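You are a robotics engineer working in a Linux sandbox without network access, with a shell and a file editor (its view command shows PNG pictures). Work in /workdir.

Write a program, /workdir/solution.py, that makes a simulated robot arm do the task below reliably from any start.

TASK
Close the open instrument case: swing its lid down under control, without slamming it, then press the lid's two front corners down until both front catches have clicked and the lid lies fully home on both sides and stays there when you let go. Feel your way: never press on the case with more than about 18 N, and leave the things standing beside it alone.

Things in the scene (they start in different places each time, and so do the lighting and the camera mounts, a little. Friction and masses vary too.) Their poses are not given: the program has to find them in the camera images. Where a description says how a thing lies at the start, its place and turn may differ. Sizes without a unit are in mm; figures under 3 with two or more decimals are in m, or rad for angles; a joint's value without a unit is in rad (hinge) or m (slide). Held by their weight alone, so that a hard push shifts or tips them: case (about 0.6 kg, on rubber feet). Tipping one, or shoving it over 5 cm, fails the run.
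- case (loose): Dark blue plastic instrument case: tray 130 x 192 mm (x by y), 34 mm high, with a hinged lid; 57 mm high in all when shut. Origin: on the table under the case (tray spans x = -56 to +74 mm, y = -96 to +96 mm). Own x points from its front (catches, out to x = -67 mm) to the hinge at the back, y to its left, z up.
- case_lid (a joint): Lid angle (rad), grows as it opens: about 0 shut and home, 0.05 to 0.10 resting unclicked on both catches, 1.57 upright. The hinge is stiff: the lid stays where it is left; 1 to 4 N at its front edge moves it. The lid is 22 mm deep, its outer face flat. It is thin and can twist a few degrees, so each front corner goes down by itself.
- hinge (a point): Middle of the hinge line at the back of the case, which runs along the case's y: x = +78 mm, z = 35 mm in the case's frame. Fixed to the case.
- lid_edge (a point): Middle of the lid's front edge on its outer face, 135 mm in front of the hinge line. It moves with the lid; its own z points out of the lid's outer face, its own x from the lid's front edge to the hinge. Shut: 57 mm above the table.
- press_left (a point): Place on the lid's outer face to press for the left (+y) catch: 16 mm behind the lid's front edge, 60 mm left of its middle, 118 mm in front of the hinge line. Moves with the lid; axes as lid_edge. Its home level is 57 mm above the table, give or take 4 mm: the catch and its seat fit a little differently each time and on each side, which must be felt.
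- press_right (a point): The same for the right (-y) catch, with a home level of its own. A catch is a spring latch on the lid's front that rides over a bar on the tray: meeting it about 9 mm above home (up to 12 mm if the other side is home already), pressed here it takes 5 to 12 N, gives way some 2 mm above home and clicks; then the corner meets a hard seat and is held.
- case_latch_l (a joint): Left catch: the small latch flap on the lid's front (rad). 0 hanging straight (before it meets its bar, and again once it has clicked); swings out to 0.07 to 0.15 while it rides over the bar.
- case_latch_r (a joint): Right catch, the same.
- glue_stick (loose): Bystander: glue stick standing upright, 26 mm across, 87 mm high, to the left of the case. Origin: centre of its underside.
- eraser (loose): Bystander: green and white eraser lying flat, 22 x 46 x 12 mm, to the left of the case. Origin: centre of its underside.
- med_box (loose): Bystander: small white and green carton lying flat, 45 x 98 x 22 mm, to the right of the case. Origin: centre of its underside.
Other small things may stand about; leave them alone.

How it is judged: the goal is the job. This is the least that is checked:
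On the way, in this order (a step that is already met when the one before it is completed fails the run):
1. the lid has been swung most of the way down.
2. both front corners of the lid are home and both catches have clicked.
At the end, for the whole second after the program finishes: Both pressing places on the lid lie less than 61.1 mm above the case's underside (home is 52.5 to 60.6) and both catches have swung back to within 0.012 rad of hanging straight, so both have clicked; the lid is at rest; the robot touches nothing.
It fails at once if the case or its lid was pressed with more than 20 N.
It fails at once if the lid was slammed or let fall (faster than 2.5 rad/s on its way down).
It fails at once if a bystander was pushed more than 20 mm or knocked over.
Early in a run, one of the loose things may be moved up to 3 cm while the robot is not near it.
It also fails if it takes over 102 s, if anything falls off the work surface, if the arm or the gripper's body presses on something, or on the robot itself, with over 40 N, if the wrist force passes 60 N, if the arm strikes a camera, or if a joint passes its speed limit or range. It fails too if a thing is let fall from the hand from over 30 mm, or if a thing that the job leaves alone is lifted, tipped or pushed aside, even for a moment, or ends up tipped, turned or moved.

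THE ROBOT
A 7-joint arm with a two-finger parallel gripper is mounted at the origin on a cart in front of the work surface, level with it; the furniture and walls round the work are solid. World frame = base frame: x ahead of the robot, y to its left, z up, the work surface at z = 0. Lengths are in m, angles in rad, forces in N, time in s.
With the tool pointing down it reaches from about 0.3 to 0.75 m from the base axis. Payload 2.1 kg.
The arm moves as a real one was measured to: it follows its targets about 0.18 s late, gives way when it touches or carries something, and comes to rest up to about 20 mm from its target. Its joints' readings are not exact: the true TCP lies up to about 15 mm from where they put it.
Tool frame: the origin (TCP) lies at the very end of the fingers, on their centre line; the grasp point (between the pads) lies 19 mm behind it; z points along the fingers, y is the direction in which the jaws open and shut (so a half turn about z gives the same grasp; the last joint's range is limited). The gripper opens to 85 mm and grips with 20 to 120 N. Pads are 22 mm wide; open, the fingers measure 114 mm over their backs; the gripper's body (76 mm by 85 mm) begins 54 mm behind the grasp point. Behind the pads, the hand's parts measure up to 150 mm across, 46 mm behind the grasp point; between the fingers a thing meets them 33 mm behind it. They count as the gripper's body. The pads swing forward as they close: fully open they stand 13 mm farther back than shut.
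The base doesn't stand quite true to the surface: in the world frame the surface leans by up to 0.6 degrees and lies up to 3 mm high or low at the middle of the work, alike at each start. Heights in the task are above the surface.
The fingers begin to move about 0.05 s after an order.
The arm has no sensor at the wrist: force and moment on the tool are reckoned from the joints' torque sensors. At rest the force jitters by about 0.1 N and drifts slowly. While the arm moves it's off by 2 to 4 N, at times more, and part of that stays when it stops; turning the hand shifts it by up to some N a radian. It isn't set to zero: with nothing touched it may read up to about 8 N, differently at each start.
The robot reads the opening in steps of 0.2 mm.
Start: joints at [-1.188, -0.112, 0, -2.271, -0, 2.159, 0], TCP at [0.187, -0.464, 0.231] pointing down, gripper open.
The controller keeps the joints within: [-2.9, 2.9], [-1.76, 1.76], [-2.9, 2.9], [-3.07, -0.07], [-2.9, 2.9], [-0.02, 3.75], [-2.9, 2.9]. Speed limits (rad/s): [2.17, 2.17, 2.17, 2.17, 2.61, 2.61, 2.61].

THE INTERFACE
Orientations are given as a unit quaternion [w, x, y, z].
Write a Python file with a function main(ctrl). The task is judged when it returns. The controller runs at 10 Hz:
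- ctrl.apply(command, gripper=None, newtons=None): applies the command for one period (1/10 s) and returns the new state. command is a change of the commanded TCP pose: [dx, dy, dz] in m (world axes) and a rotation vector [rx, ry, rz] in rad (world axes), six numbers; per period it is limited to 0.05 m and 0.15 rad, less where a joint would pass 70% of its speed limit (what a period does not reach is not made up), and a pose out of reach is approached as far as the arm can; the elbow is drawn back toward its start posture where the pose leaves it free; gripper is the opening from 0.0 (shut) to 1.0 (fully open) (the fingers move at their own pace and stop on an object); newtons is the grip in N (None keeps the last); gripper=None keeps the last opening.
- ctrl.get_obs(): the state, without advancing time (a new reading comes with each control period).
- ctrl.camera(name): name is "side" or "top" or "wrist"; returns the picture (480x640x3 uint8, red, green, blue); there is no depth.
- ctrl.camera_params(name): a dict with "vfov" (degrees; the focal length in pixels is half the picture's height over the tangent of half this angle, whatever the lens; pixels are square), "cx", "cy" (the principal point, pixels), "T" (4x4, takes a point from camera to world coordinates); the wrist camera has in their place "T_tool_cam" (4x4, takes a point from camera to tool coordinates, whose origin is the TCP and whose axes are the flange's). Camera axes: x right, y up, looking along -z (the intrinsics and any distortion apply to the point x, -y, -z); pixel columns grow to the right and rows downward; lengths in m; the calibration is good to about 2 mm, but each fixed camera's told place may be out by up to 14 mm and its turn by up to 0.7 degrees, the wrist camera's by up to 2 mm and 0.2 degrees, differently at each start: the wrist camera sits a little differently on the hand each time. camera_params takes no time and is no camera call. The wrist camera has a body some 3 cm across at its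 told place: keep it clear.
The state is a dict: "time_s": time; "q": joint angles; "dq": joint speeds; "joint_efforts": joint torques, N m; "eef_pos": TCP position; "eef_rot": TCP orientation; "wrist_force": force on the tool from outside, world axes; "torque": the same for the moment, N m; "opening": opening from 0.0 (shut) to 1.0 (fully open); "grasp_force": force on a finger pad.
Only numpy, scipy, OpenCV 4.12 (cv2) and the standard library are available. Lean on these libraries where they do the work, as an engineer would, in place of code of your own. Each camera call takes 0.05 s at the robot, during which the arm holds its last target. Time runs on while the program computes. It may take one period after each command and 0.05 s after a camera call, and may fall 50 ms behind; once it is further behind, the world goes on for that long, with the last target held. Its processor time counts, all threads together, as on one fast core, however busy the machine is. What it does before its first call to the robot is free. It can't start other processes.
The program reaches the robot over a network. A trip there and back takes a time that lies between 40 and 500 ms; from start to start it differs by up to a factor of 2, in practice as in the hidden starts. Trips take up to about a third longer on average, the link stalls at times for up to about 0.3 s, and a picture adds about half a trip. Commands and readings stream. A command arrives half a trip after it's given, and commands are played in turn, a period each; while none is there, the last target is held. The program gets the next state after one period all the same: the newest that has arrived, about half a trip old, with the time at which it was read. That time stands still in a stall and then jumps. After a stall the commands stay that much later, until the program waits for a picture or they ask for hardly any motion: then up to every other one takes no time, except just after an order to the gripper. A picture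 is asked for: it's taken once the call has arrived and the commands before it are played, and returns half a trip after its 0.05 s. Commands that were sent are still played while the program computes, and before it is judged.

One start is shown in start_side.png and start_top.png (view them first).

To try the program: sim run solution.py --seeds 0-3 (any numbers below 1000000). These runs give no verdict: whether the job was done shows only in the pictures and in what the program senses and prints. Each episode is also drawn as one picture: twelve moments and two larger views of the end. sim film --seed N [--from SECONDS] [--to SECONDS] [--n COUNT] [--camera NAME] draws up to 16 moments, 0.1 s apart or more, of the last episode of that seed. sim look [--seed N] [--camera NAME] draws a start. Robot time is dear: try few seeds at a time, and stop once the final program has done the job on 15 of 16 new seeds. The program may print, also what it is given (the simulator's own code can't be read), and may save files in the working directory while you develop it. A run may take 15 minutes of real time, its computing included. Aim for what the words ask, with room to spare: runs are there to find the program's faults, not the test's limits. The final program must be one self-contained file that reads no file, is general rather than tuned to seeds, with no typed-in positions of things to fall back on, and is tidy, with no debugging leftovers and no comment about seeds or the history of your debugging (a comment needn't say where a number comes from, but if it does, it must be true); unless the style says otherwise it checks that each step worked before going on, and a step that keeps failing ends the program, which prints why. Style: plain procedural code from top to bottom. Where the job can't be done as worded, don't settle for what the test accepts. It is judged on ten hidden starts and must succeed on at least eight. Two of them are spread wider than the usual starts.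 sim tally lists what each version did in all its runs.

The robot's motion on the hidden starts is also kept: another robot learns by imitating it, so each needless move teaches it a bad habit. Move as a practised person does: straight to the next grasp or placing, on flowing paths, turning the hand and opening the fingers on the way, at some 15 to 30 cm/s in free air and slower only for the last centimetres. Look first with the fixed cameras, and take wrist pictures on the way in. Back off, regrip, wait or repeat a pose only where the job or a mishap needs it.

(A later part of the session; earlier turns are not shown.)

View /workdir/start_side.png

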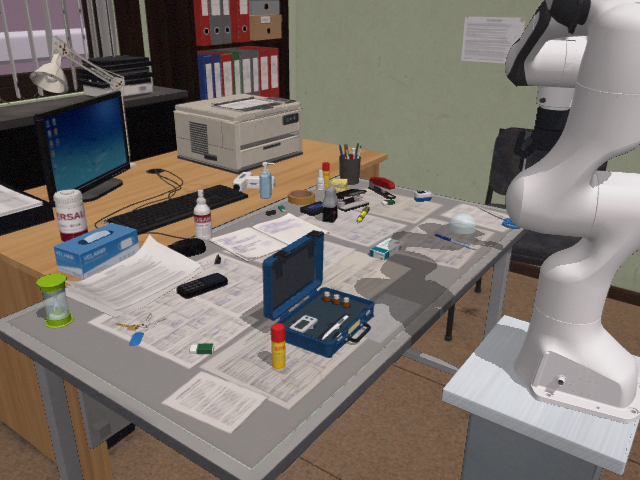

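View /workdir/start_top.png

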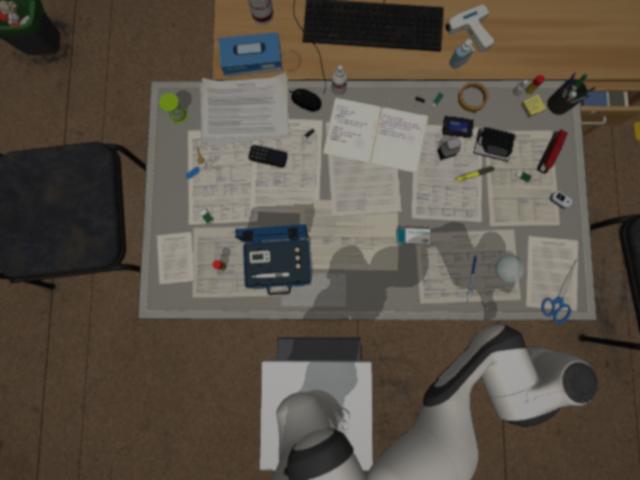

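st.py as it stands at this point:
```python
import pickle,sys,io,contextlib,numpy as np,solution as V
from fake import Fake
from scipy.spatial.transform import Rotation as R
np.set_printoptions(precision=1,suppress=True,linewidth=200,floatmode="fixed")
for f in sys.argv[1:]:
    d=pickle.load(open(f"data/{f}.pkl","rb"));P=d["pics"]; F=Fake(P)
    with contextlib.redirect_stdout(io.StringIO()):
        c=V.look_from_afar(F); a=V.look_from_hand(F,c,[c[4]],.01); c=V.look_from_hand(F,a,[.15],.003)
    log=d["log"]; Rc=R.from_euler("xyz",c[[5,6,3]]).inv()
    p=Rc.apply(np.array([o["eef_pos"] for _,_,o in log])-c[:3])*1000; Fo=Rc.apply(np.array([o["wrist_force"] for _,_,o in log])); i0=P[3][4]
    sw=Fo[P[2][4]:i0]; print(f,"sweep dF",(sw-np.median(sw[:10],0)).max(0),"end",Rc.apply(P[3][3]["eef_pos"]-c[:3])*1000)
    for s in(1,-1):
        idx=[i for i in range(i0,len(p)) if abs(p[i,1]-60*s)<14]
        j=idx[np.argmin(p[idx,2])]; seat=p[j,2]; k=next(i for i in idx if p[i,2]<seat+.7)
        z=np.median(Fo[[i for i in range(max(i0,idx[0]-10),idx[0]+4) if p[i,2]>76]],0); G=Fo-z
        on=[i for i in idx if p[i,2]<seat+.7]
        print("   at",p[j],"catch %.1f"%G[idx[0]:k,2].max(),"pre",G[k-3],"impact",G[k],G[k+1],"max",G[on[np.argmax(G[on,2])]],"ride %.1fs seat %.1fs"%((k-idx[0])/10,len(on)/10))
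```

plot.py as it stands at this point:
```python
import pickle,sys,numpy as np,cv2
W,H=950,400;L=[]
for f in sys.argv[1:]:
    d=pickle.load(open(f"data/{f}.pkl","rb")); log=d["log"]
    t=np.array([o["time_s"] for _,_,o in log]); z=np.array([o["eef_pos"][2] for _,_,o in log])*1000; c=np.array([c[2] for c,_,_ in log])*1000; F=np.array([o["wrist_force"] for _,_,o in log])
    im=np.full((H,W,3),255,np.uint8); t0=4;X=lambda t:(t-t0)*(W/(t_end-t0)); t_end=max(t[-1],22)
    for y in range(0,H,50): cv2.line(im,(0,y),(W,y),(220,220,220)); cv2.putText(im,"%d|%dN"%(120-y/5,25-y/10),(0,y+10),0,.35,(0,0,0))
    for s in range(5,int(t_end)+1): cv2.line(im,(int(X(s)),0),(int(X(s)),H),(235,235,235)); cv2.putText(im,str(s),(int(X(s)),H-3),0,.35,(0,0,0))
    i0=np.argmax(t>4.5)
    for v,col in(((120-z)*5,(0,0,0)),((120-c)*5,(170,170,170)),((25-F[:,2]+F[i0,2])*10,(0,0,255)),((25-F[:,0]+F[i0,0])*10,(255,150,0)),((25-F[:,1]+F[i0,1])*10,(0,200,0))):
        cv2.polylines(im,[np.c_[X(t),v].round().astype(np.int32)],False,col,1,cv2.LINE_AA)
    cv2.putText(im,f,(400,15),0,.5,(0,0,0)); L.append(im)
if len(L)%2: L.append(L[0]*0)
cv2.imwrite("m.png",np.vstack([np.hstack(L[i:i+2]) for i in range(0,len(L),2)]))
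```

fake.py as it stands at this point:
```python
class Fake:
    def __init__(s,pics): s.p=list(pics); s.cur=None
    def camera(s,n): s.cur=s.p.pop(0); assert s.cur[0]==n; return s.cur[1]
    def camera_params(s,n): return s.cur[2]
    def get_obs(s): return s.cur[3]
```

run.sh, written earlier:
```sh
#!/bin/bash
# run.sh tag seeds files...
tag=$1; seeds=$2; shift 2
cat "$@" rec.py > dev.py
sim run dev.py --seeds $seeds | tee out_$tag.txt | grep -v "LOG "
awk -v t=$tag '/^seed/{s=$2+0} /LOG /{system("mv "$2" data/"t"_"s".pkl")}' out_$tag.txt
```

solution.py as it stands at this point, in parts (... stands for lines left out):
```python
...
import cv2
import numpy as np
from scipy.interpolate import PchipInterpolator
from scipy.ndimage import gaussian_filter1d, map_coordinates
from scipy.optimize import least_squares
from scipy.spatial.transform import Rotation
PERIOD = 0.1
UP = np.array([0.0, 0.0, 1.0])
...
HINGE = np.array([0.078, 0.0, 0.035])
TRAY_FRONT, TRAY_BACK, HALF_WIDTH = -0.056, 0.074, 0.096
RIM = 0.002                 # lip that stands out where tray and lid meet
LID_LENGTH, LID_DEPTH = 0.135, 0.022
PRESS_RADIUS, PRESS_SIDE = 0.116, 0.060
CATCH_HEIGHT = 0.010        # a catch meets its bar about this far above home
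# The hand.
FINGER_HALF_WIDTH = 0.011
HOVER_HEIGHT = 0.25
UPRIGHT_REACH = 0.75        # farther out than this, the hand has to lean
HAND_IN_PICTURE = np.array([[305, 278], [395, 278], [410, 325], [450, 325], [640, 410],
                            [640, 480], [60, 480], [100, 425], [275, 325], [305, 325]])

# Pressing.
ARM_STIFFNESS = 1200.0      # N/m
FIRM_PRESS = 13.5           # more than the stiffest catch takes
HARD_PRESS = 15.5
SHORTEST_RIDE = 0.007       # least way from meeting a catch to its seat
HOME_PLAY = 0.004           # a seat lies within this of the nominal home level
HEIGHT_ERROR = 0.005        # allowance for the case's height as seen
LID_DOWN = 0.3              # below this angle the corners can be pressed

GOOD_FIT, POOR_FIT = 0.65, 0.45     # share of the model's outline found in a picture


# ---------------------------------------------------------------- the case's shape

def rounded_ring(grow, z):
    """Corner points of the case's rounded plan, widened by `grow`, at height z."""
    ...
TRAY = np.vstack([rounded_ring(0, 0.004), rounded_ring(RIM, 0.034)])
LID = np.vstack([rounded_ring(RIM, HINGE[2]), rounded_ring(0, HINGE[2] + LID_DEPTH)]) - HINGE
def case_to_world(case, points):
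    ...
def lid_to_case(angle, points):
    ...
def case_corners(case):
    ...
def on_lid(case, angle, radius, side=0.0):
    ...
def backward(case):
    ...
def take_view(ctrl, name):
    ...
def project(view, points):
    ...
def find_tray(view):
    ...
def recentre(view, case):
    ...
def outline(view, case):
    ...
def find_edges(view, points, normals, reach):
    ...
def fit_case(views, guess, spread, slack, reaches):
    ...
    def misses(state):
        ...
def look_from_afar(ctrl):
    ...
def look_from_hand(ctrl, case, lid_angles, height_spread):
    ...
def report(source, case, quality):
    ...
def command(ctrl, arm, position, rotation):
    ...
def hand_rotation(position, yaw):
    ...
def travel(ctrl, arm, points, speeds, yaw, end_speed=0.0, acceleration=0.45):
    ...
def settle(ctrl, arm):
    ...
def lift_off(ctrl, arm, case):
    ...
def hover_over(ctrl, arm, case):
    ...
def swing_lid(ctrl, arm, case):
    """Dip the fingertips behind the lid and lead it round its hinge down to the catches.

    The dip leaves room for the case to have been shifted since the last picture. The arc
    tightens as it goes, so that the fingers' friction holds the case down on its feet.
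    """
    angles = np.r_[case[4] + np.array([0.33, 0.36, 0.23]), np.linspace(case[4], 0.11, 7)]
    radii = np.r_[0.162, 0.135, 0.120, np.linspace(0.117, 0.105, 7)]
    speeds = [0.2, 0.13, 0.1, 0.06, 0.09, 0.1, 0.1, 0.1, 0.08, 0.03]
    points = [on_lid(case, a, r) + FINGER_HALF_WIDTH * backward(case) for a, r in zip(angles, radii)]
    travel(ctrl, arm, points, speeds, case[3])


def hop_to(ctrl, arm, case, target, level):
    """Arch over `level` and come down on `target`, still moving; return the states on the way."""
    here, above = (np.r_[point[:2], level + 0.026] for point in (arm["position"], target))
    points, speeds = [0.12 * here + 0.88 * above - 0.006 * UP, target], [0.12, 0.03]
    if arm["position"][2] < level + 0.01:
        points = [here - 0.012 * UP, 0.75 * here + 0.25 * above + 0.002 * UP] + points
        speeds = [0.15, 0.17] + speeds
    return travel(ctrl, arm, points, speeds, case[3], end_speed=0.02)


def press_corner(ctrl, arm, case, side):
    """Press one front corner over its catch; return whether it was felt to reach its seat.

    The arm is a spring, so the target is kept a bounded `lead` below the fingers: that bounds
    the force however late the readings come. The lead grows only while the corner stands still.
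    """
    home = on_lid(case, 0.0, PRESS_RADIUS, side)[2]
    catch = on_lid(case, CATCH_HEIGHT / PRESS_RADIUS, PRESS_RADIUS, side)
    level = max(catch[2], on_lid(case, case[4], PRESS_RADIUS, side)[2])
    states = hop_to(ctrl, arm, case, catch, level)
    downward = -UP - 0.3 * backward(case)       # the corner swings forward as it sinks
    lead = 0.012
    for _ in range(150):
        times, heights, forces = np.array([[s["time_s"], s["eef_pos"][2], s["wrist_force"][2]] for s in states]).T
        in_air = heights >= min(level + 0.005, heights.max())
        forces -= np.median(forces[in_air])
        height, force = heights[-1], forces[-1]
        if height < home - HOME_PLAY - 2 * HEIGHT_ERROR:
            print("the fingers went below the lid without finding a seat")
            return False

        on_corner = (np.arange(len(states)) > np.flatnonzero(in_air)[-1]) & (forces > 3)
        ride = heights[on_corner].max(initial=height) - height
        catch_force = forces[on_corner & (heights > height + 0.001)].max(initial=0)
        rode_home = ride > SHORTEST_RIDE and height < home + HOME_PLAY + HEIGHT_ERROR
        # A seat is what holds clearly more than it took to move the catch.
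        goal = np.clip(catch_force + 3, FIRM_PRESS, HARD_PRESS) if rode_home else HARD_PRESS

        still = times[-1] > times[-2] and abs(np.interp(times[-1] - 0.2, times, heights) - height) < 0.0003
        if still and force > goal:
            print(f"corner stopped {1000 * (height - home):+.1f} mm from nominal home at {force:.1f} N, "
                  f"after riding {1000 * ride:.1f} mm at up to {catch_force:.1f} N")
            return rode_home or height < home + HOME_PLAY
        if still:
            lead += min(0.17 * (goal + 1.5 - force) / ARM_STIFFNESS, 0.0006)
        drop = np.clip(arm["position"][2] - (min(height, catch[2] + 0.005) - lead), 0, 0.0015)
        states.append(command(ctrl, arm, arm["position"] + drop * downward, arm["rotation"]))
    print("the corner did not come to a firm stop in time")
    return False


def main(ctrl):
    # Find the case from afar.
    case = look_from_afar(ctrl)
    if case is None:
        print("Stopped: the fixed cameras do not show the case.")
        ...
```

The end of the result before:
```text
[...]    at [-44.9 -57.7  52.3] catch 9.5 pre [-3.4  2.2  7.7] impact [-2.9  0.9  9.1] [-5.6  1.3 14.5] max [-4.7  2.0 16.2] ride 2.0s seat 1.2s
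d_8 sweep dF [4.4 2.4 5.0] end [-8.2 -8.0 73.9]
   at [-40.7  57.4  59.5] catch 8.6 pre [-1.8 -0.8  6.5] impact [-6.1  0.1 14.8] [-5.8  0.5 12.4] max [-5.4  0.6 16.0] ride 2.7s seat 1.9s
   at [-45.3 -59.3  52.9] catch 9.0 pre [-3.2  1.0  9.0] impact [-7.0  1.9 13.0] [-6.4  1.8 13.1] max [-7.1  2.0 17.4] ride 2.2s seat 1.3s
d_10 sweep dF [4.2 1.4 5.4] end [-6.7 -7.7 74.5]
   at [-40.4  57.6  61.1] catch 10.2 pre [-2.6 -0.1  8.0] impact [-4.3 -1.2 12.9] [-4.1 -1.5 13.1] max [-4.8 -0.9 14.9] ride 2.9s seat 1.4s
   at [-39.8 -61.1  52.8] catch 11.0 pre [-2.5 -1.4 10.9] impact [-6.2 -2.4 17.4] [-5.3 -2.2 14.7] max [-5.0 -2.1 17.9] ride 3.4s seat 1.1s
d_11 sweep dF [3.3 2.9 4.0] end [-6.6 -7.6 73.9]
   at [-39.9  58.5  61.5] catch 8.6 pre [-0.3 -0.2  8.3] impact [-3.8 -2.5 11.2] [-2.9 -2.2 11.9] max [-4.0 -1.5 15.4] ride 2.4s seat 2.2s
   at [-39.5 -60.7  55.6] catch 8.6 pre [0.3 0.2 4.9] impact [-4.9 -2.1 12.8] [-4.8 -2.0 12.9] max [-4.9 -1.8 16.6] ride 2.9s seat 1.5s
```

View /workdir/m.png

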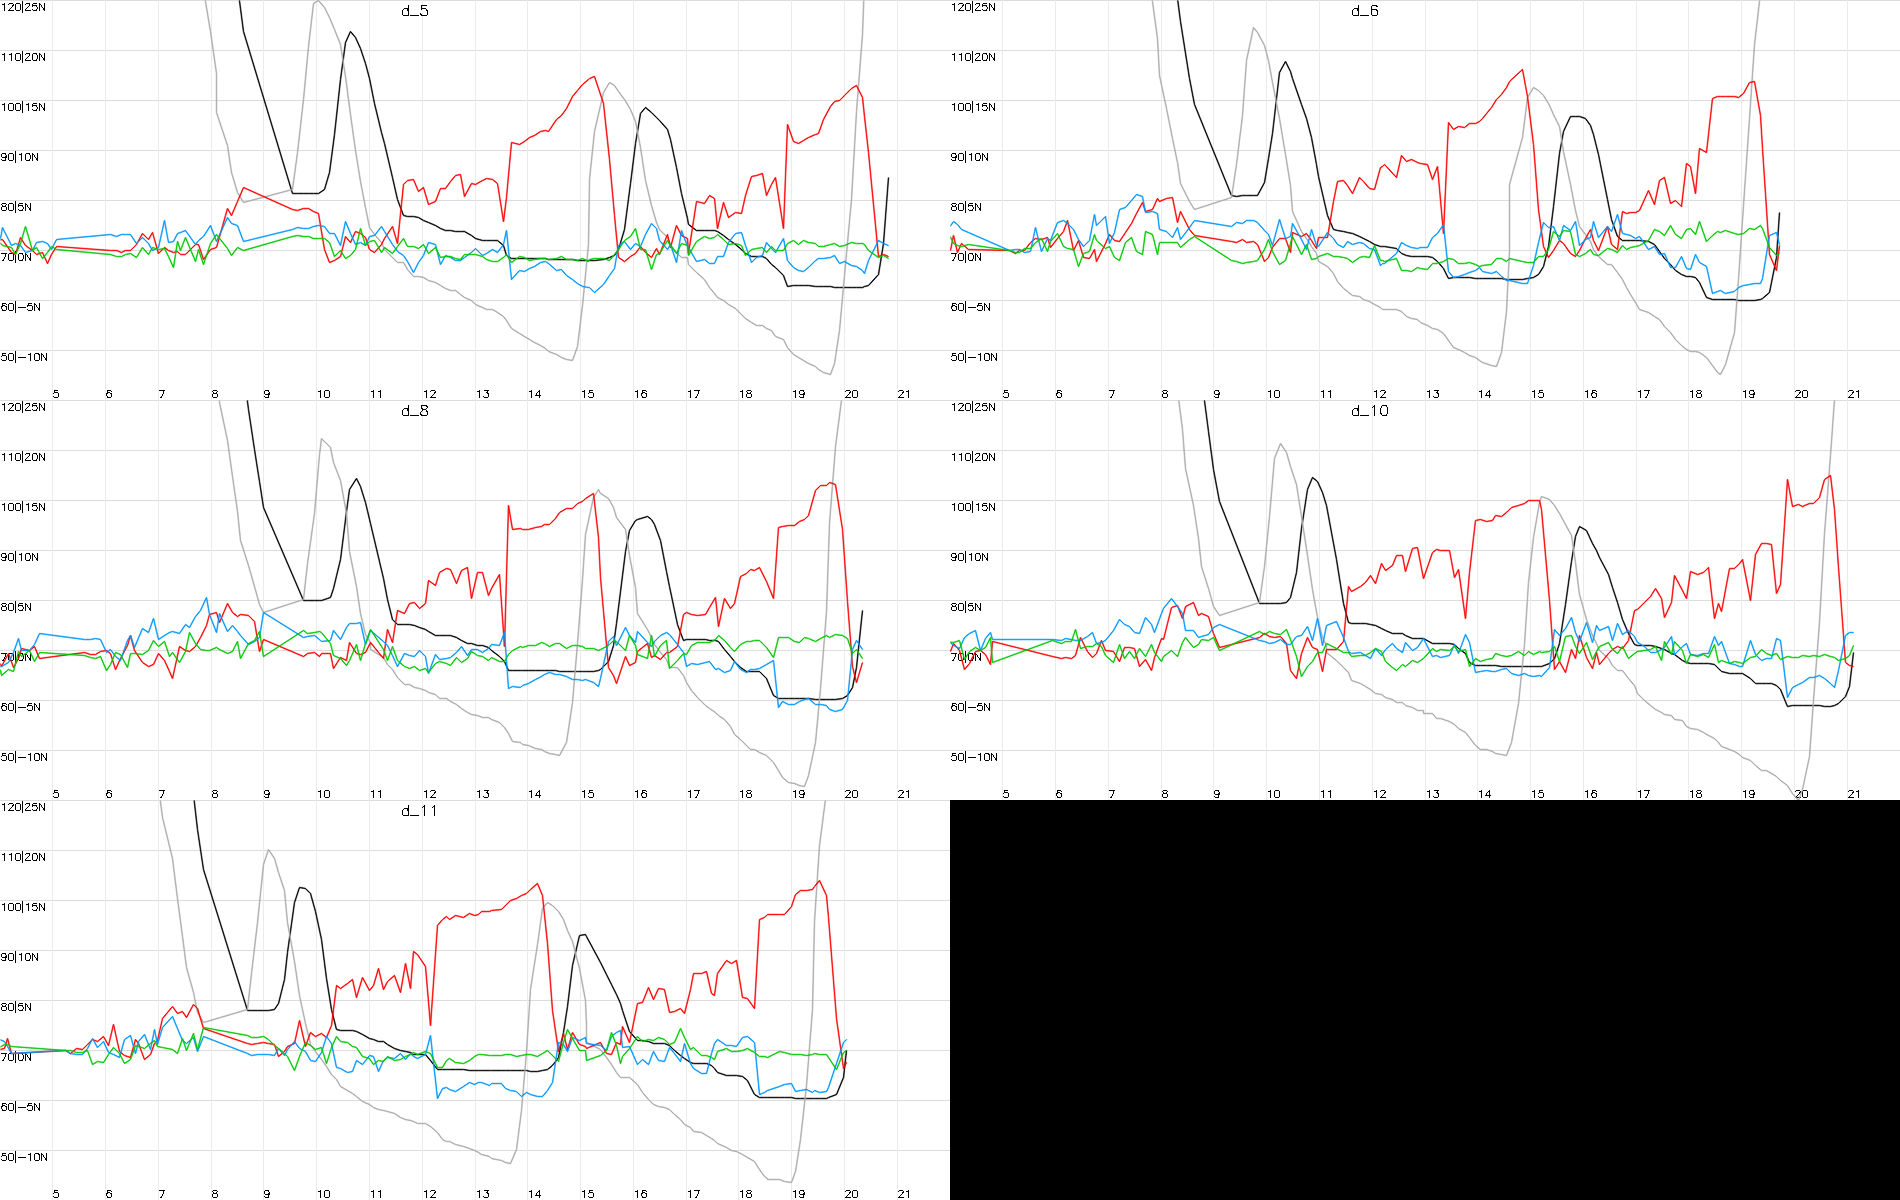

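```bash
cd /workdir; cat > snap.py <<'E'
import pickle,sys,glob,numpy as np
for f in sys.argv[1:]:
    d=pickle.load(open(f"data/{f}.pkl","rb")); log=d["log"][d["pics"][3][4]:]
    t,z,F=np.array([[o["time_s"],o["eef_pos"][2]*1000,o["wrist_force"][2]] for _,_,o in log]).T
    air=z>88; starts=[i for i in range(1,len(z)) if air[i-1] and not air[i]]
    for s in starts[:2]:
        e=next((i for i in range(s,len(z)) if air[i]),len(z)); G=F-np.median(F[max(0,s-6):s]); seat=z[s:e].min(); k=s+np.argmax(z[s:e]<seat+.7)
        def feat(i):
            h=z[s:i+1];g=G[s:i+1];on=g>3; ride=h[on].max(initial=h[-1])-h[-1]; cf=g[on&(h>h[-1]+1)].max(initial=0)
            a=np.argmax(h<h[-1]+.5); arr=g[a:a+2].max(); drop=np.interp(t[s+a]-.25,t,z)-h[-1]
            return ride,arr-cf,g[-1]-cf,drop,g[-1]
        pre=np.array([feat(i) for i in range(s,k) if abs(np.interp(t[i]-.2,t,z)-z[i])<.3]); pre=pre[pre[:,0]>4.5]
        print(f,"pre max(ride,arr-cf,F-cf,drop,F)",pre.max(0).round(1) if len(pre) else None,"seat",np.round(feat(k+3),1))
E
python3 snap.py b_0 c_1 c_2 c_3 c_4 d_5 d_6 d_8 d_10 d_11; sim film --seed 6 --from 5.8 --to 9.2 --n 12 --camera side;  sim film --seed 5 --from 5.0 --to 9.2 --n 12 --camera wrist
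```

```text
b_0 pre max(ride,arr-cf,F-cf,drop,F) [4.6 0.2 0.4 2.3 7. ] seat [9.4 6.  2.1 4.1 9.1]
b_0 pre max(ride,arr-cf,F-cf,drop,F) [8.2 1.6 1.9 2.5 9.8] seat [11.9  3.5  3.1  2.6 13. ]
c_1 pre max(ride,arr-cf,F-cf,drop,F) None seat [ 9.4  2.8  3.   3.9 11.1]
c_1 pre max(ride,arr-cf,F-cf,drop,F) [7.9 0.6 1.3 2.2 8.9] seat [12.2  1.9  2.2  3.7 11. ]
c_2 pre max(ride,arr-cf,F-cf,drop,F) None seat [8.9 4.1 1.2 4.1 9.9]
c_2 pre max(ride,arr-cf,F-cf,drop,F) [7.  3.  3.3 2.  8.4] seat [11.4  3.2  1.5  4.   9.9]
c_3 pre max(ride,arr-cf,F-cf,drop,F) None seat [ 9.3  4.2  4.   3.7 12.4]
c_3 pre max(ride,arr-cf,F-cf,drop,F) [6.3 1.5 2.5 2.7 8.9] seat [11.4  6.3  5.   4.6 14.3]
c_4 pre max(ride,arr-cf,F-cf,drop,F) [ 5.5  1.6  1.4  2.  10.2] seat [ 9.1  1.   1.6  3.4 12. ]
c_4 pre max(ride,arr-cf,F-cf,drop,F) [6.5 0.5 0.6 2.3 9.2] seat [11.3  3.3  1.9  4.7 11.1]
d_5 pre max(ride,arr-cf,F-cf,drop,F) [ 5.  -0.4 -0.6  1.9  6.2] seat [ 8.5  3.2  3.7  3.4 10.4]
d_5 pre max(ride,arr-cf,F-cf,drop,F) [5.3 2.  2.2 1.8 7.7] seat [11.1  4.9  3.3  3.9 11. ]
d_6 pre max(ride,arr-cf,F-cf,drop,F) [5.4 0.4 0.2 1.6 7.5] seat [ 9.7  3.3  2.8  3.6 11. ]
d_6 pre max(ride,arr-cf,F-cf,drop,F) None seat [11.9  5.   5.2  4.6 14.9]
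d_8 pre max(ride,arr-cf,F-cf,drop,F) None seat [ 9.2  6.3  3.8  3.4 11.8]
d_8 pre max(ride,arr-cf,F-cf,drop,F) [6.3 2.8 3.  2.2 9. ] seat [11.7  4.1  4.2  4.1 13.2]
d_10 pre max(ride,arr-cf,F-cf,drop,F) None seat [ 8.7  2.9  2.7  3.  12.8]
d_10 pre max(ride,arr-cf,F-cf,drop,F) [ 8.2  1.6  1.6  2.3 11.4] seat [12.2  6.4  3.8  4.2 15.2]
d_11 pre max(ride,arr-cf,F-cf,drop,F) [4.9 1.7 0.2 1.  6.9] seat [ 8.   3.2  3.2  3.1 11.6]
d_11 pre max(ride,arr-cf,F-cf,drop,F) [7.1 1.4 1.6 2.3 8.7] seat [11.4  4.3  4.6  3.5 13.3]
picture: /workdir/pics/part_3_6.png
picture: /workdir/pics/part_4_5.png
```

View /workdir/pics/part_3_6.png

View /workdir/pics/part_4_5.png

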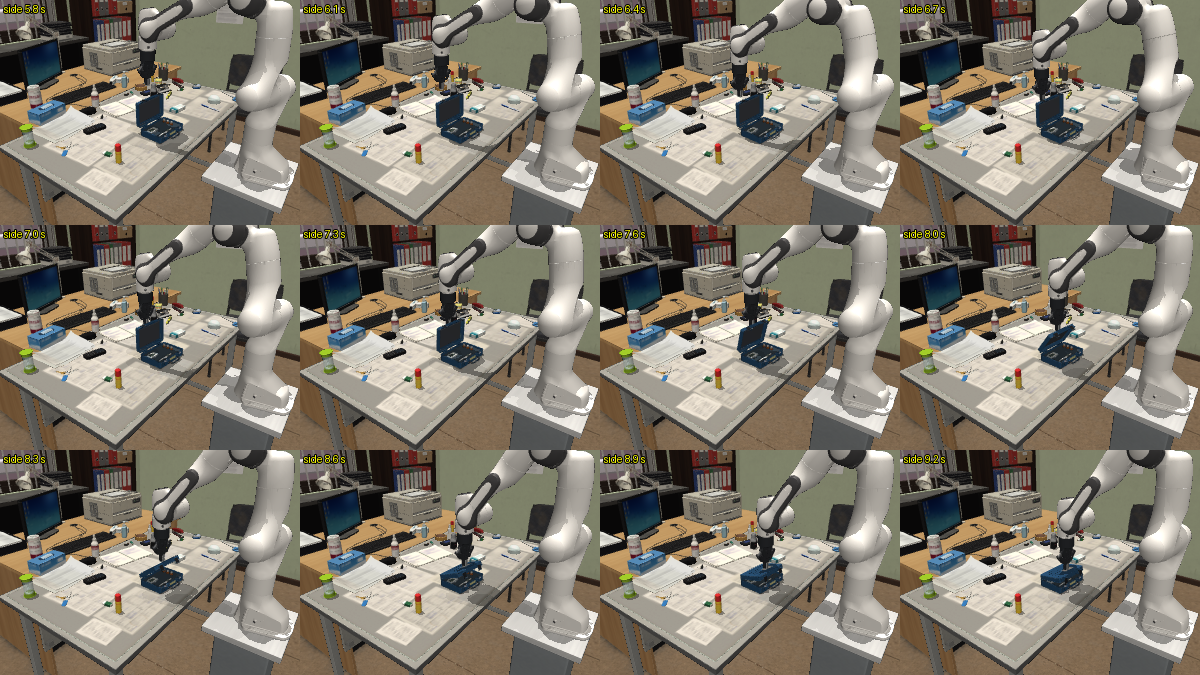

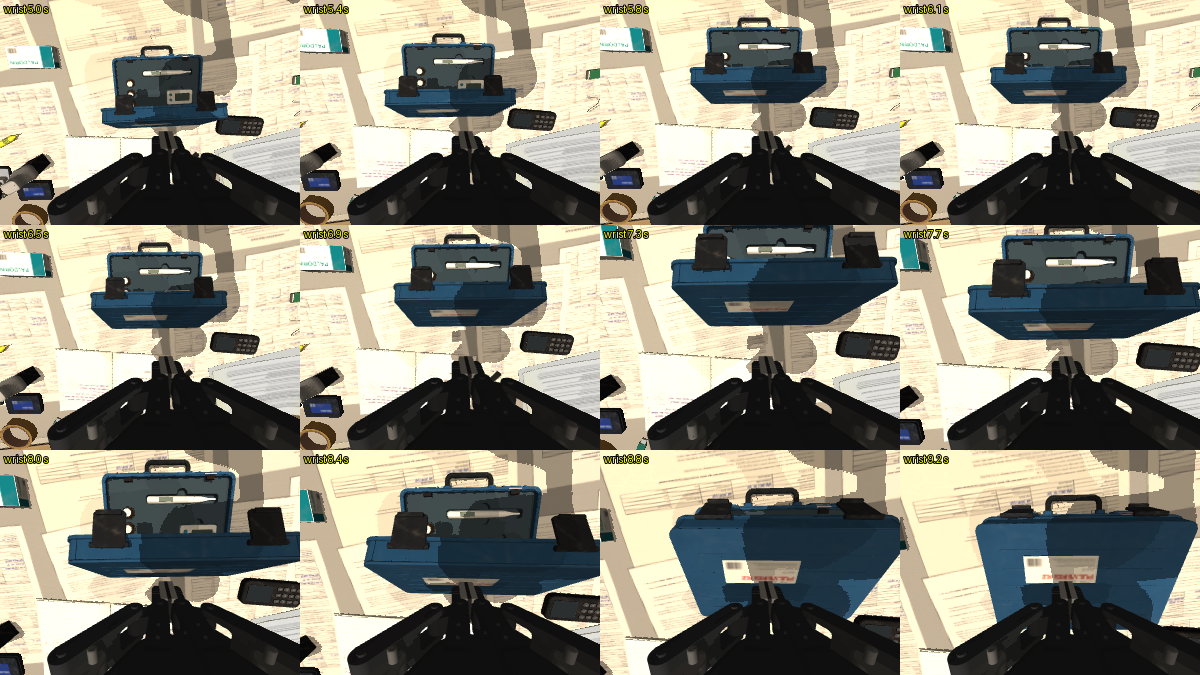

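```bash
cd /workdir; python3 - <<'E'
s=open('solution.py').read()
a=s.index("def press_corner"); b=s.index("def main")
s=s[:a]+'''def press_corner(ctrl, arm, case, side):
    """Press one front corner over its catch; return whether it was felt to reach its seat.

    The arm is a spring and its readings come late, so the target sinks ever more slowly as the
    force nears FORCE_CEILING, and not at all without a fresh reading. The seat is known by a
    standstill that holds more than the catch took just after its click, or more than any catch takes.
    """
    home = on_lid(case, 0.0, PRESS_RADIUS, side)
    level = max(home[2] + CATCH_HEIGHT, on_lid(case, case[4], PRESS_RADIUS, side)[2])
    states = hop_to(ctrl, arm, case, home + (CATCH_HEIGHT - ARM_SLACK) * UP, level)
    downward = -UP - 0.25 * backward(case)      # the corner swings forward as it sinks
    for _ in range(150):
        times, heights, forces = np.array([[s["time_s"], s["eef_pos"][2], s["wrist_force"][2]] for s in states]).T
        heights -= home[2]
        in_air = heights >= min(level - home[2] + 0.005, heights.max())
        forces -= np.median(forces[in_air])
        height, force = heights[-1], forces[-1]
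        if height < -HOME_PLAY - 2 * HEIGHT_ERROR:
            print("the fingers went below the lid without finding a seat")
            return False

        touching = (times > times[in_air][-1]) & (forces > 3)
        ride = heights[touching].max(initial=height) - height
        catch_force = forces[touching & (heights > height + 0.001)].max(initial=0)
        arrival = times[np.flatnonzero(heights > height + 0.0005).max(initial=0) + 1]
        last_drop = np.interp(arrival - 0.25, times, heights) - height
        clicked = ride > SHORTEST_RIDE and last_drop > CLICK_DROP
        enough = np.clip(catch_force + 2.5, LIGHT_PRESS, FIRM_PRESS) if clicked else FIRM_PRESS
        still = abs(np.interp(times[-1] - 0.2, times, heights) - height) < 0.0003
        if still and force > enough:
            print(f"corner rode {1000 * ride:.1f} mm at up to {catch_force:.1f} N, dropped {1000 * last_drop:.1f} mm "
                  f"and holds {force:.1f} N at {1000 * height:+.1f} mm from nominal home")
            return height < HOME_PLAY + HEIGHT_ERROR

        sink = PRESS_GAIN * (FORCE_CEILING - max(force, 0)) if times[-1] > times[-2] else 0.0
        states.append(command(ctrl, arm, arm["position"] + sink * downward, arm["rotation"]))
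    print("the corner did not come to a firm stop in time")
    return False


'''+s[b:]
a=s.index("# Pressing."); b=s.index("HOME_PLAY =")
s=s[:a]+'''# Pressing.
ARM_SLACK = 0.004           # how far the target sinks before the arm follows
PRESS_GAIN = 0.00008        # m per period for each N short of the ceiling
LIGHT_PRESS, FIRM_PRESS, FORCE_CEILING = 11.0, 14.5, 16.0
SHORTEST_RIDE = 0.006       # least way from meeting a catch to its seat
CLICK_DROP = 0.0028         # a click drops the corner farther than a slip on the catch does
'''+s[b:]
s=s.replace("speeds = [0.2, 0.13, 0.1, 0.06, 0.09, 0.1, 0.1, 0.1, 0.08, 0.03]","speeds = [0.2, 0.14, 0.1, 0.06, 0.07, 0.075, 0.075, 0.075, 0.07, 0.03]").replace("np.linspace(0.117, 0.105, 7)","np.linspace(0.118, 0.109, 7)").replace("end_speed=0.02)","end_speed=0.015)")
open('solution.py','w').write(s)
E
./run.sh e 6,7,9,10 solution.py; python3 st.py e_6 e_7 e_9 e_10; python3 plot.py e_6 e_7 e_9 e_10
```

View /workdir/m.png

```text
seed 6: ran (21.46 s, 0.66 s of it while the program computed)
  peaks (forces smoothed over 0.04 s; joint_speed as a share of its limit): {'wrist_N': 16.57, 'joint_speed': 0.31}
  printed:
    fixed cameras: case at [ 0.429 -0.029  0.   ], turn -0.07, lid 1.59, fit 0.97
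    wrist camera: case at [ 0.467 -0.047  0.01 ], turn -0.06, lid 1.58, fit 0.88
    wrist camera: case at [ 0.465 -0.039  0.009], turn -0.07, lid 0.19, fit 0.65
    corner rode 8.8 mm at up to 10.1 N, dropped 3.7 mm and holds 13.3 N at -0.5 mm from nominal home
    corner rode 11.1 mm at up to 7.0 N, dropped 4.0 mm and holds 12.4 N at -5.6 mm from nominal home
    Done: both corners were felt to reach their seats.
seed 7: ran (21.05 s, 0.88 s of it while the program computed)
  peaks (forces smoothed over 0.04 s; joint_speed as a share of its limit): {'wrist_N': 14.73, 'joint_speed': 0.25}
  printed:
    fixed cameras: case at [ 0.542 -0.023 -0.   ], turn -0.15, lid 1.26, fit 0.91
    wrist camera: case at [ 0.538 -0.053  0.01 ], turn -0.16, lid 1.22, fit 0.85
    wrist camera: case at [ 0.534 -0.043  0.008], turn -0.16, lid 0.19, fit 0.71
    corner rode 8.2 mm at up to 10.6 N, dropped 3.2 mm and holds 13.3 N at +3.4 mm from nominal home
    corner rode 10.8 mm at up to 11.1 N, dropped 3.9 mm and holds 13.9 N at -3.9 mm from nominal home
    Done: both corners were felt to reach their seats.
seed 9: ran (23.08 s, 0.93 s of it while the program computed)
  peaks (forces smoothed over 0.04 s; joint_speed as a share of its limit): {'wrist_N': 15.85, 'joint_speed': 0.31}
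  printed:
    fixed cameras: case at [ 0.56  -0.035 -0.001], turn 0.18, lid 1.45, fit 0.92
    wrist camera: case at [ 0.585 -0.056  0.012], turn 0.18, lid 1.45, fit 0.81
    wrist camera: case at [ 0.58  -0.046  0.009], turn 0.17, lid 0.18, fit 0.61
    corner rode 8.8 mm at up to 9.1 N, dropped 3.1 mm and holds 11.8 N at +2.5 mm from nominal home
    corner rode 10.8 mm at up to 9.2 N, dropped 4.5 mm and holds 11.7 N at -4.9 mm from nominal home
    Done: both corners were felt to reach their seats.
seed 10: ran (22.49 s, 0.65 s of it while the program computed)
  peaks (forces smoothed over 0.04 s; joint_speed as a share of its limit): {'wrist_N': 16.24, 'joint_speed': 0.22}
  printed:
    fixed cameras: case at [ 0.485  0.069 -0.   ], turn -0.21, lid 1.36, fit 0.95
    wrist camera: case at [0.508 0.021 0.009], turn -0.20, lid 1.33, fit 0.80
    wrist camera: case at [0.504 0.029 0.006], turn -0.20, lid 0.18, fit 0.70
    corner rode 7.7 mm at up to 9.6 N, dropped 3.7 mm and holds 13.6 N at +4.4 mm from nominal home
    corner rode 11.8 mm at up to 12.0 N, dropped 4.0 mm and holds 14.7 N at -4.0 mm from nominal home
    Done: both corners were felt to reach their seats.
seed 6 drawn, picture: /workdir/pics/film_28_6.png
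seed 7 drawn, picture: /workdir/pics/film_28_7.png
seed 9 drawn, picture: /workdir/pics/film_28_9.png
seed 10 drawn, picture: /workdir/pics/film_28_10.png
4 run
e_6 sweep dF [4.4 2.8 4.9] end [-12.7  -8.2  74.0]
   at [-42.4  57.2  56.4] catch 10.2 pre [-1.3 -2.1  7.3] impact [-3.1 -1.5 12.2] [-4.5 -1.3 11.6] max [-4.3 -1.6 15.6] ride 2.3s seat 2.1s
   at [-45.3 -57.8  51.3] catch 7.0 pre [-2.4  0.9  4.6] impact [-2.1 -0.5  6.2] [-5.6  0.9 12.2] max [-4.3  1.0 13.8] ride 2.0s seat 1.2s
e_7 sweep dF [3.8 1.5 3.2] end [-10.0  -8.3  74.0]
   at [-42.4  57.1  60.0] catch 11.1 pre [-2.0  1.5 11.1] impact [-6.6  0.5 19.6] [-5.6 -0.4 13.9] max [-6.6  0.5 19.6] ride 2.7s seat 1.0s
   at [-41.7 -60.3  53.1] catch 11.1 pre [-2.1 -0.3 11.1] impact [-5.5  1.0 12.3] [-5.0  1.4 13.0] max [-4.6  0.8 13.9] ride 2.8s seat 1.3s
e_9 sweep dF [4.2 1.5 4.4] end [-12.4 -11.3  73.8]
   at [-42.6  56.3  59.3] catch 9.5 pre [-3.4 -0.4  8.8] impact [-3.6 -0.4 10.4] [-3.4 -0.5 10.5] max [-3.4 -0.4 15.2] ride 2.2s seat 1.7s
   at [-47.3 -57.8  52.0] catch 9.2 pre [-2.4  2.2  6.2] impact [-5.5  3.4 11.4] [-4.4  1.8 10.4] max [-3.8  2.0 13.3] ride 2.8s seat 1.9s
e_10 sweep dF [4.4 1.9 6.3] end [-10.2  -7.0  74.6]
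   at [-42.0  57.1  61.3] catch 9.9 pre [-1.8 -1.4  9.9] impact [-2.9 -1.6 13.5] [-4.6 -2.0 13.2] max [-4.2 -1.6 14.5] ride 2.1s seat 1.2s
   at [-41.4 -60.4  53.0] catch 11.9 pre [-3.1 -2.5 11.1] impact [-1.4 -1.8 10.6] [-5.1 -2.2 13.9] max [-4.8 -2.7 15.4] ride 2.7s seat 2.8s
```

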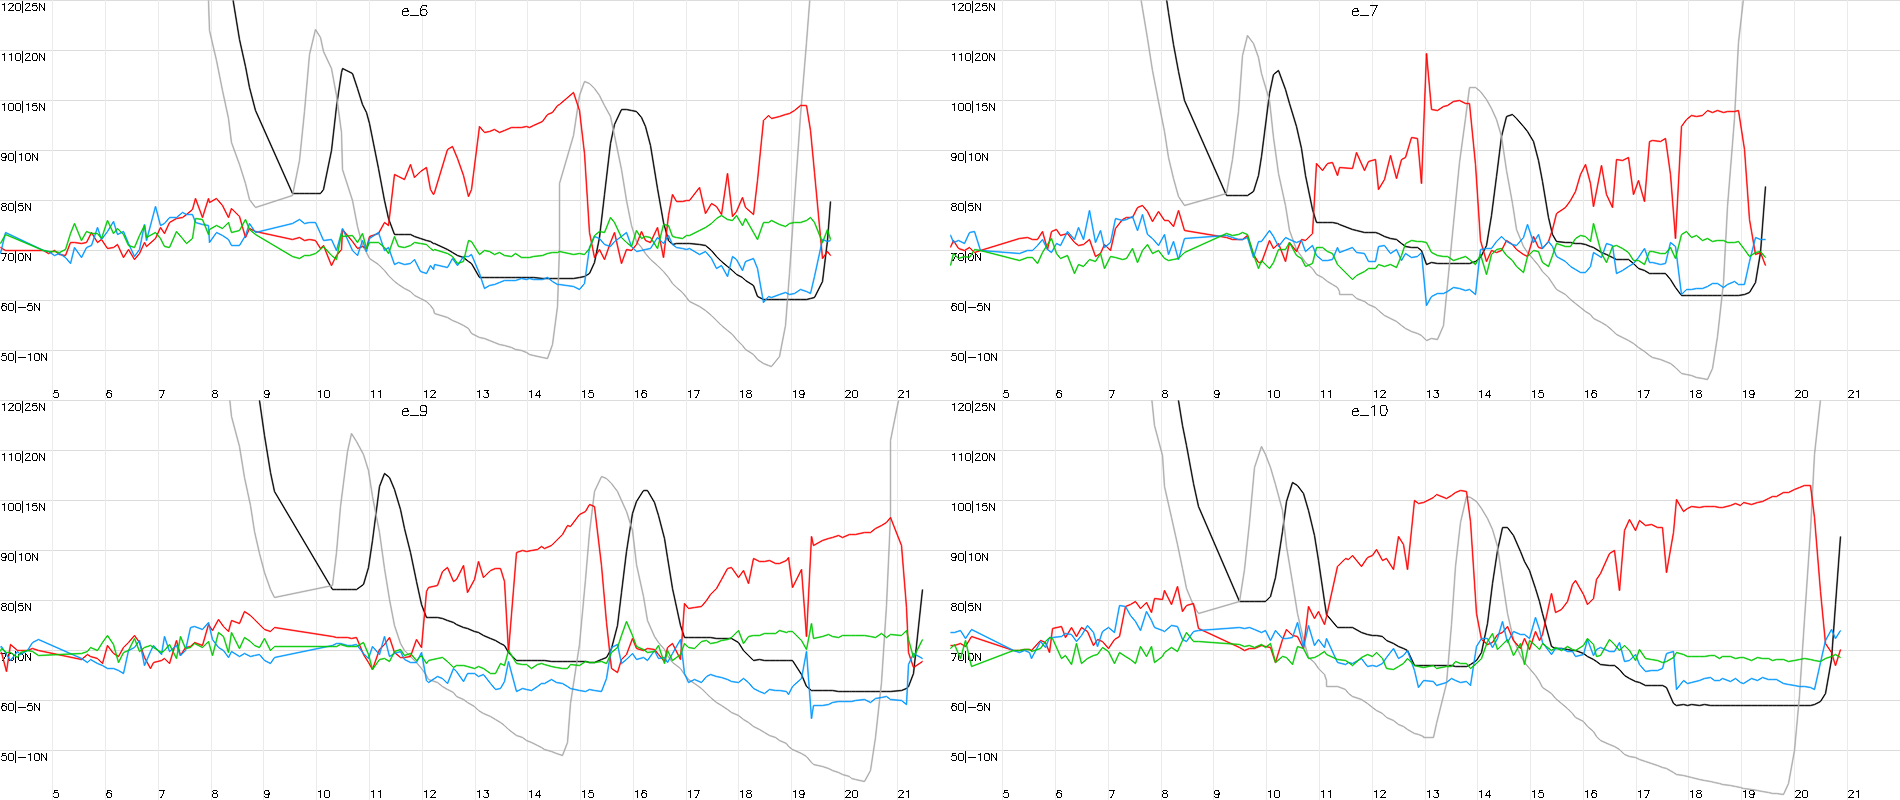

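```bash
cd /workdir; sed -i 's/catch_force + 2.5/catch_force + 2/; s/GOOD_FIT, POOR_FIT = 0.65, 0.45 /GOOD_FIT, POOR_FIT = 0.60, 0.45 /' solution.py
cat > inj1.py <<'E'

UPRIGHT_REACH=0.66
_sw=swing_lid; _n=[0]
def swing_lid(ctrl,arm,case):
    _n[0]+=1
    if _n[0]>1: return _sw(ctrl,arm,case)
    angles = np.r_[case[4] + np.array([0.33, 0.36, 0.23]), np.linspace(case[4], 0.7, 4)]
    radii = np.r_[0.162, 0.135, 0.120, np.linspace(0.118, 0.112, 4)]
    travel(ctrl, arm, [on_lid(case, a, r) + FINGER_HALF_WIDTH * backward(case) for a, r in zip(angles, radii)], [.2,.14,.1,.06,.07,.07,.03], case[3])
_pc=press_corner
def press_corner(ctrl,arm,case,side):
    r=_pc(ctrl,arm,case,side)
    if side<0:
        print("again:",_pc(ctrl,arm,case,-side),_pc(ctrl,arm,case,side))
    return r
E
./run.sh f 2 solution.py inj1.py; python3 plot.py f_2
cat > scan.py <<'E'
import subprocess,pickle,cv2,io,contextlib,numpy as np,solution as V,os
from fake import Fake
d=pickle.load(open("data/start_0.pkl","rb"))
for s in range(12,60):
    f=subprocess.run(f"sim look --seed {s} --camera top",shell=True,capture_output=True,text=True).stdout.split()[-1]
    im=cv2.imread(f)[...,::-1]; os.remove(f); v=V.take_view(Fake([("top",im,d["top_p"],None)]),"top"); x,y,yaw=V.find_tray(v)
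    c,q=max([V.fit_case([v],np.array([x,y,0,yaw,l,0,0]),[.03,.03,.002,.2,.5,.005,.005],1,(14,9,5,3)) for l in(1.1,1.6)],key=lambda f:f[1])
    print(s,c[[0,1,3,4]].round(2),round(q,2))
E
python3 scan.py
```

View /workdir/m.png

```text
seed 2: ran (35.71 s, 1.58 s of it while the program computed)
  peaks (forces smoothed over 0.04 s; joint_speed as a share of its limit): {'wrist_N': 15.4, 'joint_speed': 0.42}
  printed:
    fixed cameras: case at [ 0.594  0.034 -0.   ], turn -0.25, lid 1.40, fit 0.96
    wrist camera: case at [0.612 0.023 0.01 ], turn -0.24, lid 1.38, fit 0.79
    wrist camera: case at [0.609 0.039 0.013], turn -0.24, lid 0.47, fit 0.30
    wrist camera: case at [0.612 0.025 0.006], turn -0.24, lid 0.87, fit 0.66
    wrist camera: case at [0.608 0.031 0.008], turn -0.24, lid 0.14, fit 0.59
    corner rode 10.5 mm at up to 6.3 N, dropped 3.7 mm and holds 11.1 N at +5.1 mm from nominal home
    corner rode 11.3 mm at up to 9.3 N, dropped 4.2 mm and holds 11.6 N at -2.1 mm from nominal home
    corner rode 0.8 mm at up to 0.0 N, dropped 0.6 mm and holds 14.5 N at +4.6 mm from nominal home
    corner rode 1.1 mm at up to 4.0 N, dropped 0.6 mm and holds 14.8 N at -2.4 mm from nominal home
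    again: True True
    Done: both corners were felt to reach their seats.
seed 2 drawn, picture: /workdir/pics/film_29_2.png
1 run
12 [ 0.61  0.2  -0.21  1.31] 0.8
13 [ 0.57  0.13 -0.12  1.14] 1.0
14 [ 0.54 -0.03  0.24  1.44] 1.0
15 [ 0.52  0.18 -0.27  1.41] 0.96
16 [ 0.51 -0.09 -0.09  1.38] 0.99
17 [ 0.58 -0.07 -0.06  1.2 ] 1.0
18 [ 0.59 -0.07 -0.24  1.55] 0.9
19 [ 0.57  0.09 -0.25  1.26] 0.86
20 [ 0.52 -0.07  0.01  1.26] 0.94
21 [ 0.51 -0.07 -0.27  1.4 ] 0.96
22 [0.48 0.03 0.07 0.66] 0.96
23 [ 0.56  0.15 -0.27  1.41] 0.93
24 [ 0.58 -0.05 -0.01  1.36] 1.0
25 [ 0.55 -0.06 -0.1   1.08] 1.0
26 [0.57 0.07 0.13 1.49] 0.96
27 [ 0.57 -0.1  -0.13  1.52] 0.91
28 [ 0.47  0.14 -0.26  1.16] 1.0
29 [ 0.42  0.07 -0.14  0.98] 0.96
30 [ 0.45 -0.05  0.04  1.48] 0.94
31 [ 0.58 -0.04 -0.03  1.42] 0.89
32 [ 0.61 -0.04 -0.1   1.41] 0.91
33 [ 0.6  -0.04 -0.14  1.37] 0.93
34 [0.54 0.12 0.11 1.33] 1.0
35 [ 0.49 -0.03  0.26  1.15] 1.0
36 [ 0.43 -0.05 -0.05  1.45] 1.0
37 [0.5  0.16 0.11 1.27] 0.97
38 [ 0.54 -0.12  0.08  1.58] 0.97
39 [ 0.48 -0.01 -0.1   1.37] 0.95
40 [ 0.54  0.01 -0.29  1.45] 0.92
41 [ 0.6  -0.01  0.19  1.53] 0.96
42 [0.62 0.07 0.09 1.08] 0.93
43 [0.56 0.03 0.23 1.35] 1.0
44 [0.45 0.07 0.29 1.09] 0.98
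45 [ 0.48 -0.06  0.19  1.38] 1.0
46 [ 0.44 -0.16  0.09  1.58] 0.95
47 [ 0.56 -0.04 -0.21  1.58] 0.97
48 [0.53 0.02 0.14 1.4 ] 0.94
49 [0.53 0.11 0.04 1.43] 0.96
50 [ 0.58 -0.03  0.28  1.2 ] 0.97
51 [ 0.5  -0.11 -0.19  1.48] 0.93
52 [ 0.5   0.1  -0.29  1.4 ] 1.0
53 [0.57 0.04 0.26 1.01] 0.97
54 [0.53 0.13 0.04 1.15] 0.97
55 [ 0.44 -0.01 -0.15  1.27] 0.95
56 [ 0.51 -0.14  0.15  1.39] 0.96
57 [ 0.56 -0.07 -0.1   1.22] 0.96
58 [ 0.56  0.02 -0.19  1.49] 0.91
59 [ 0.6   0.16 -0.06  1.11] 0.93
```

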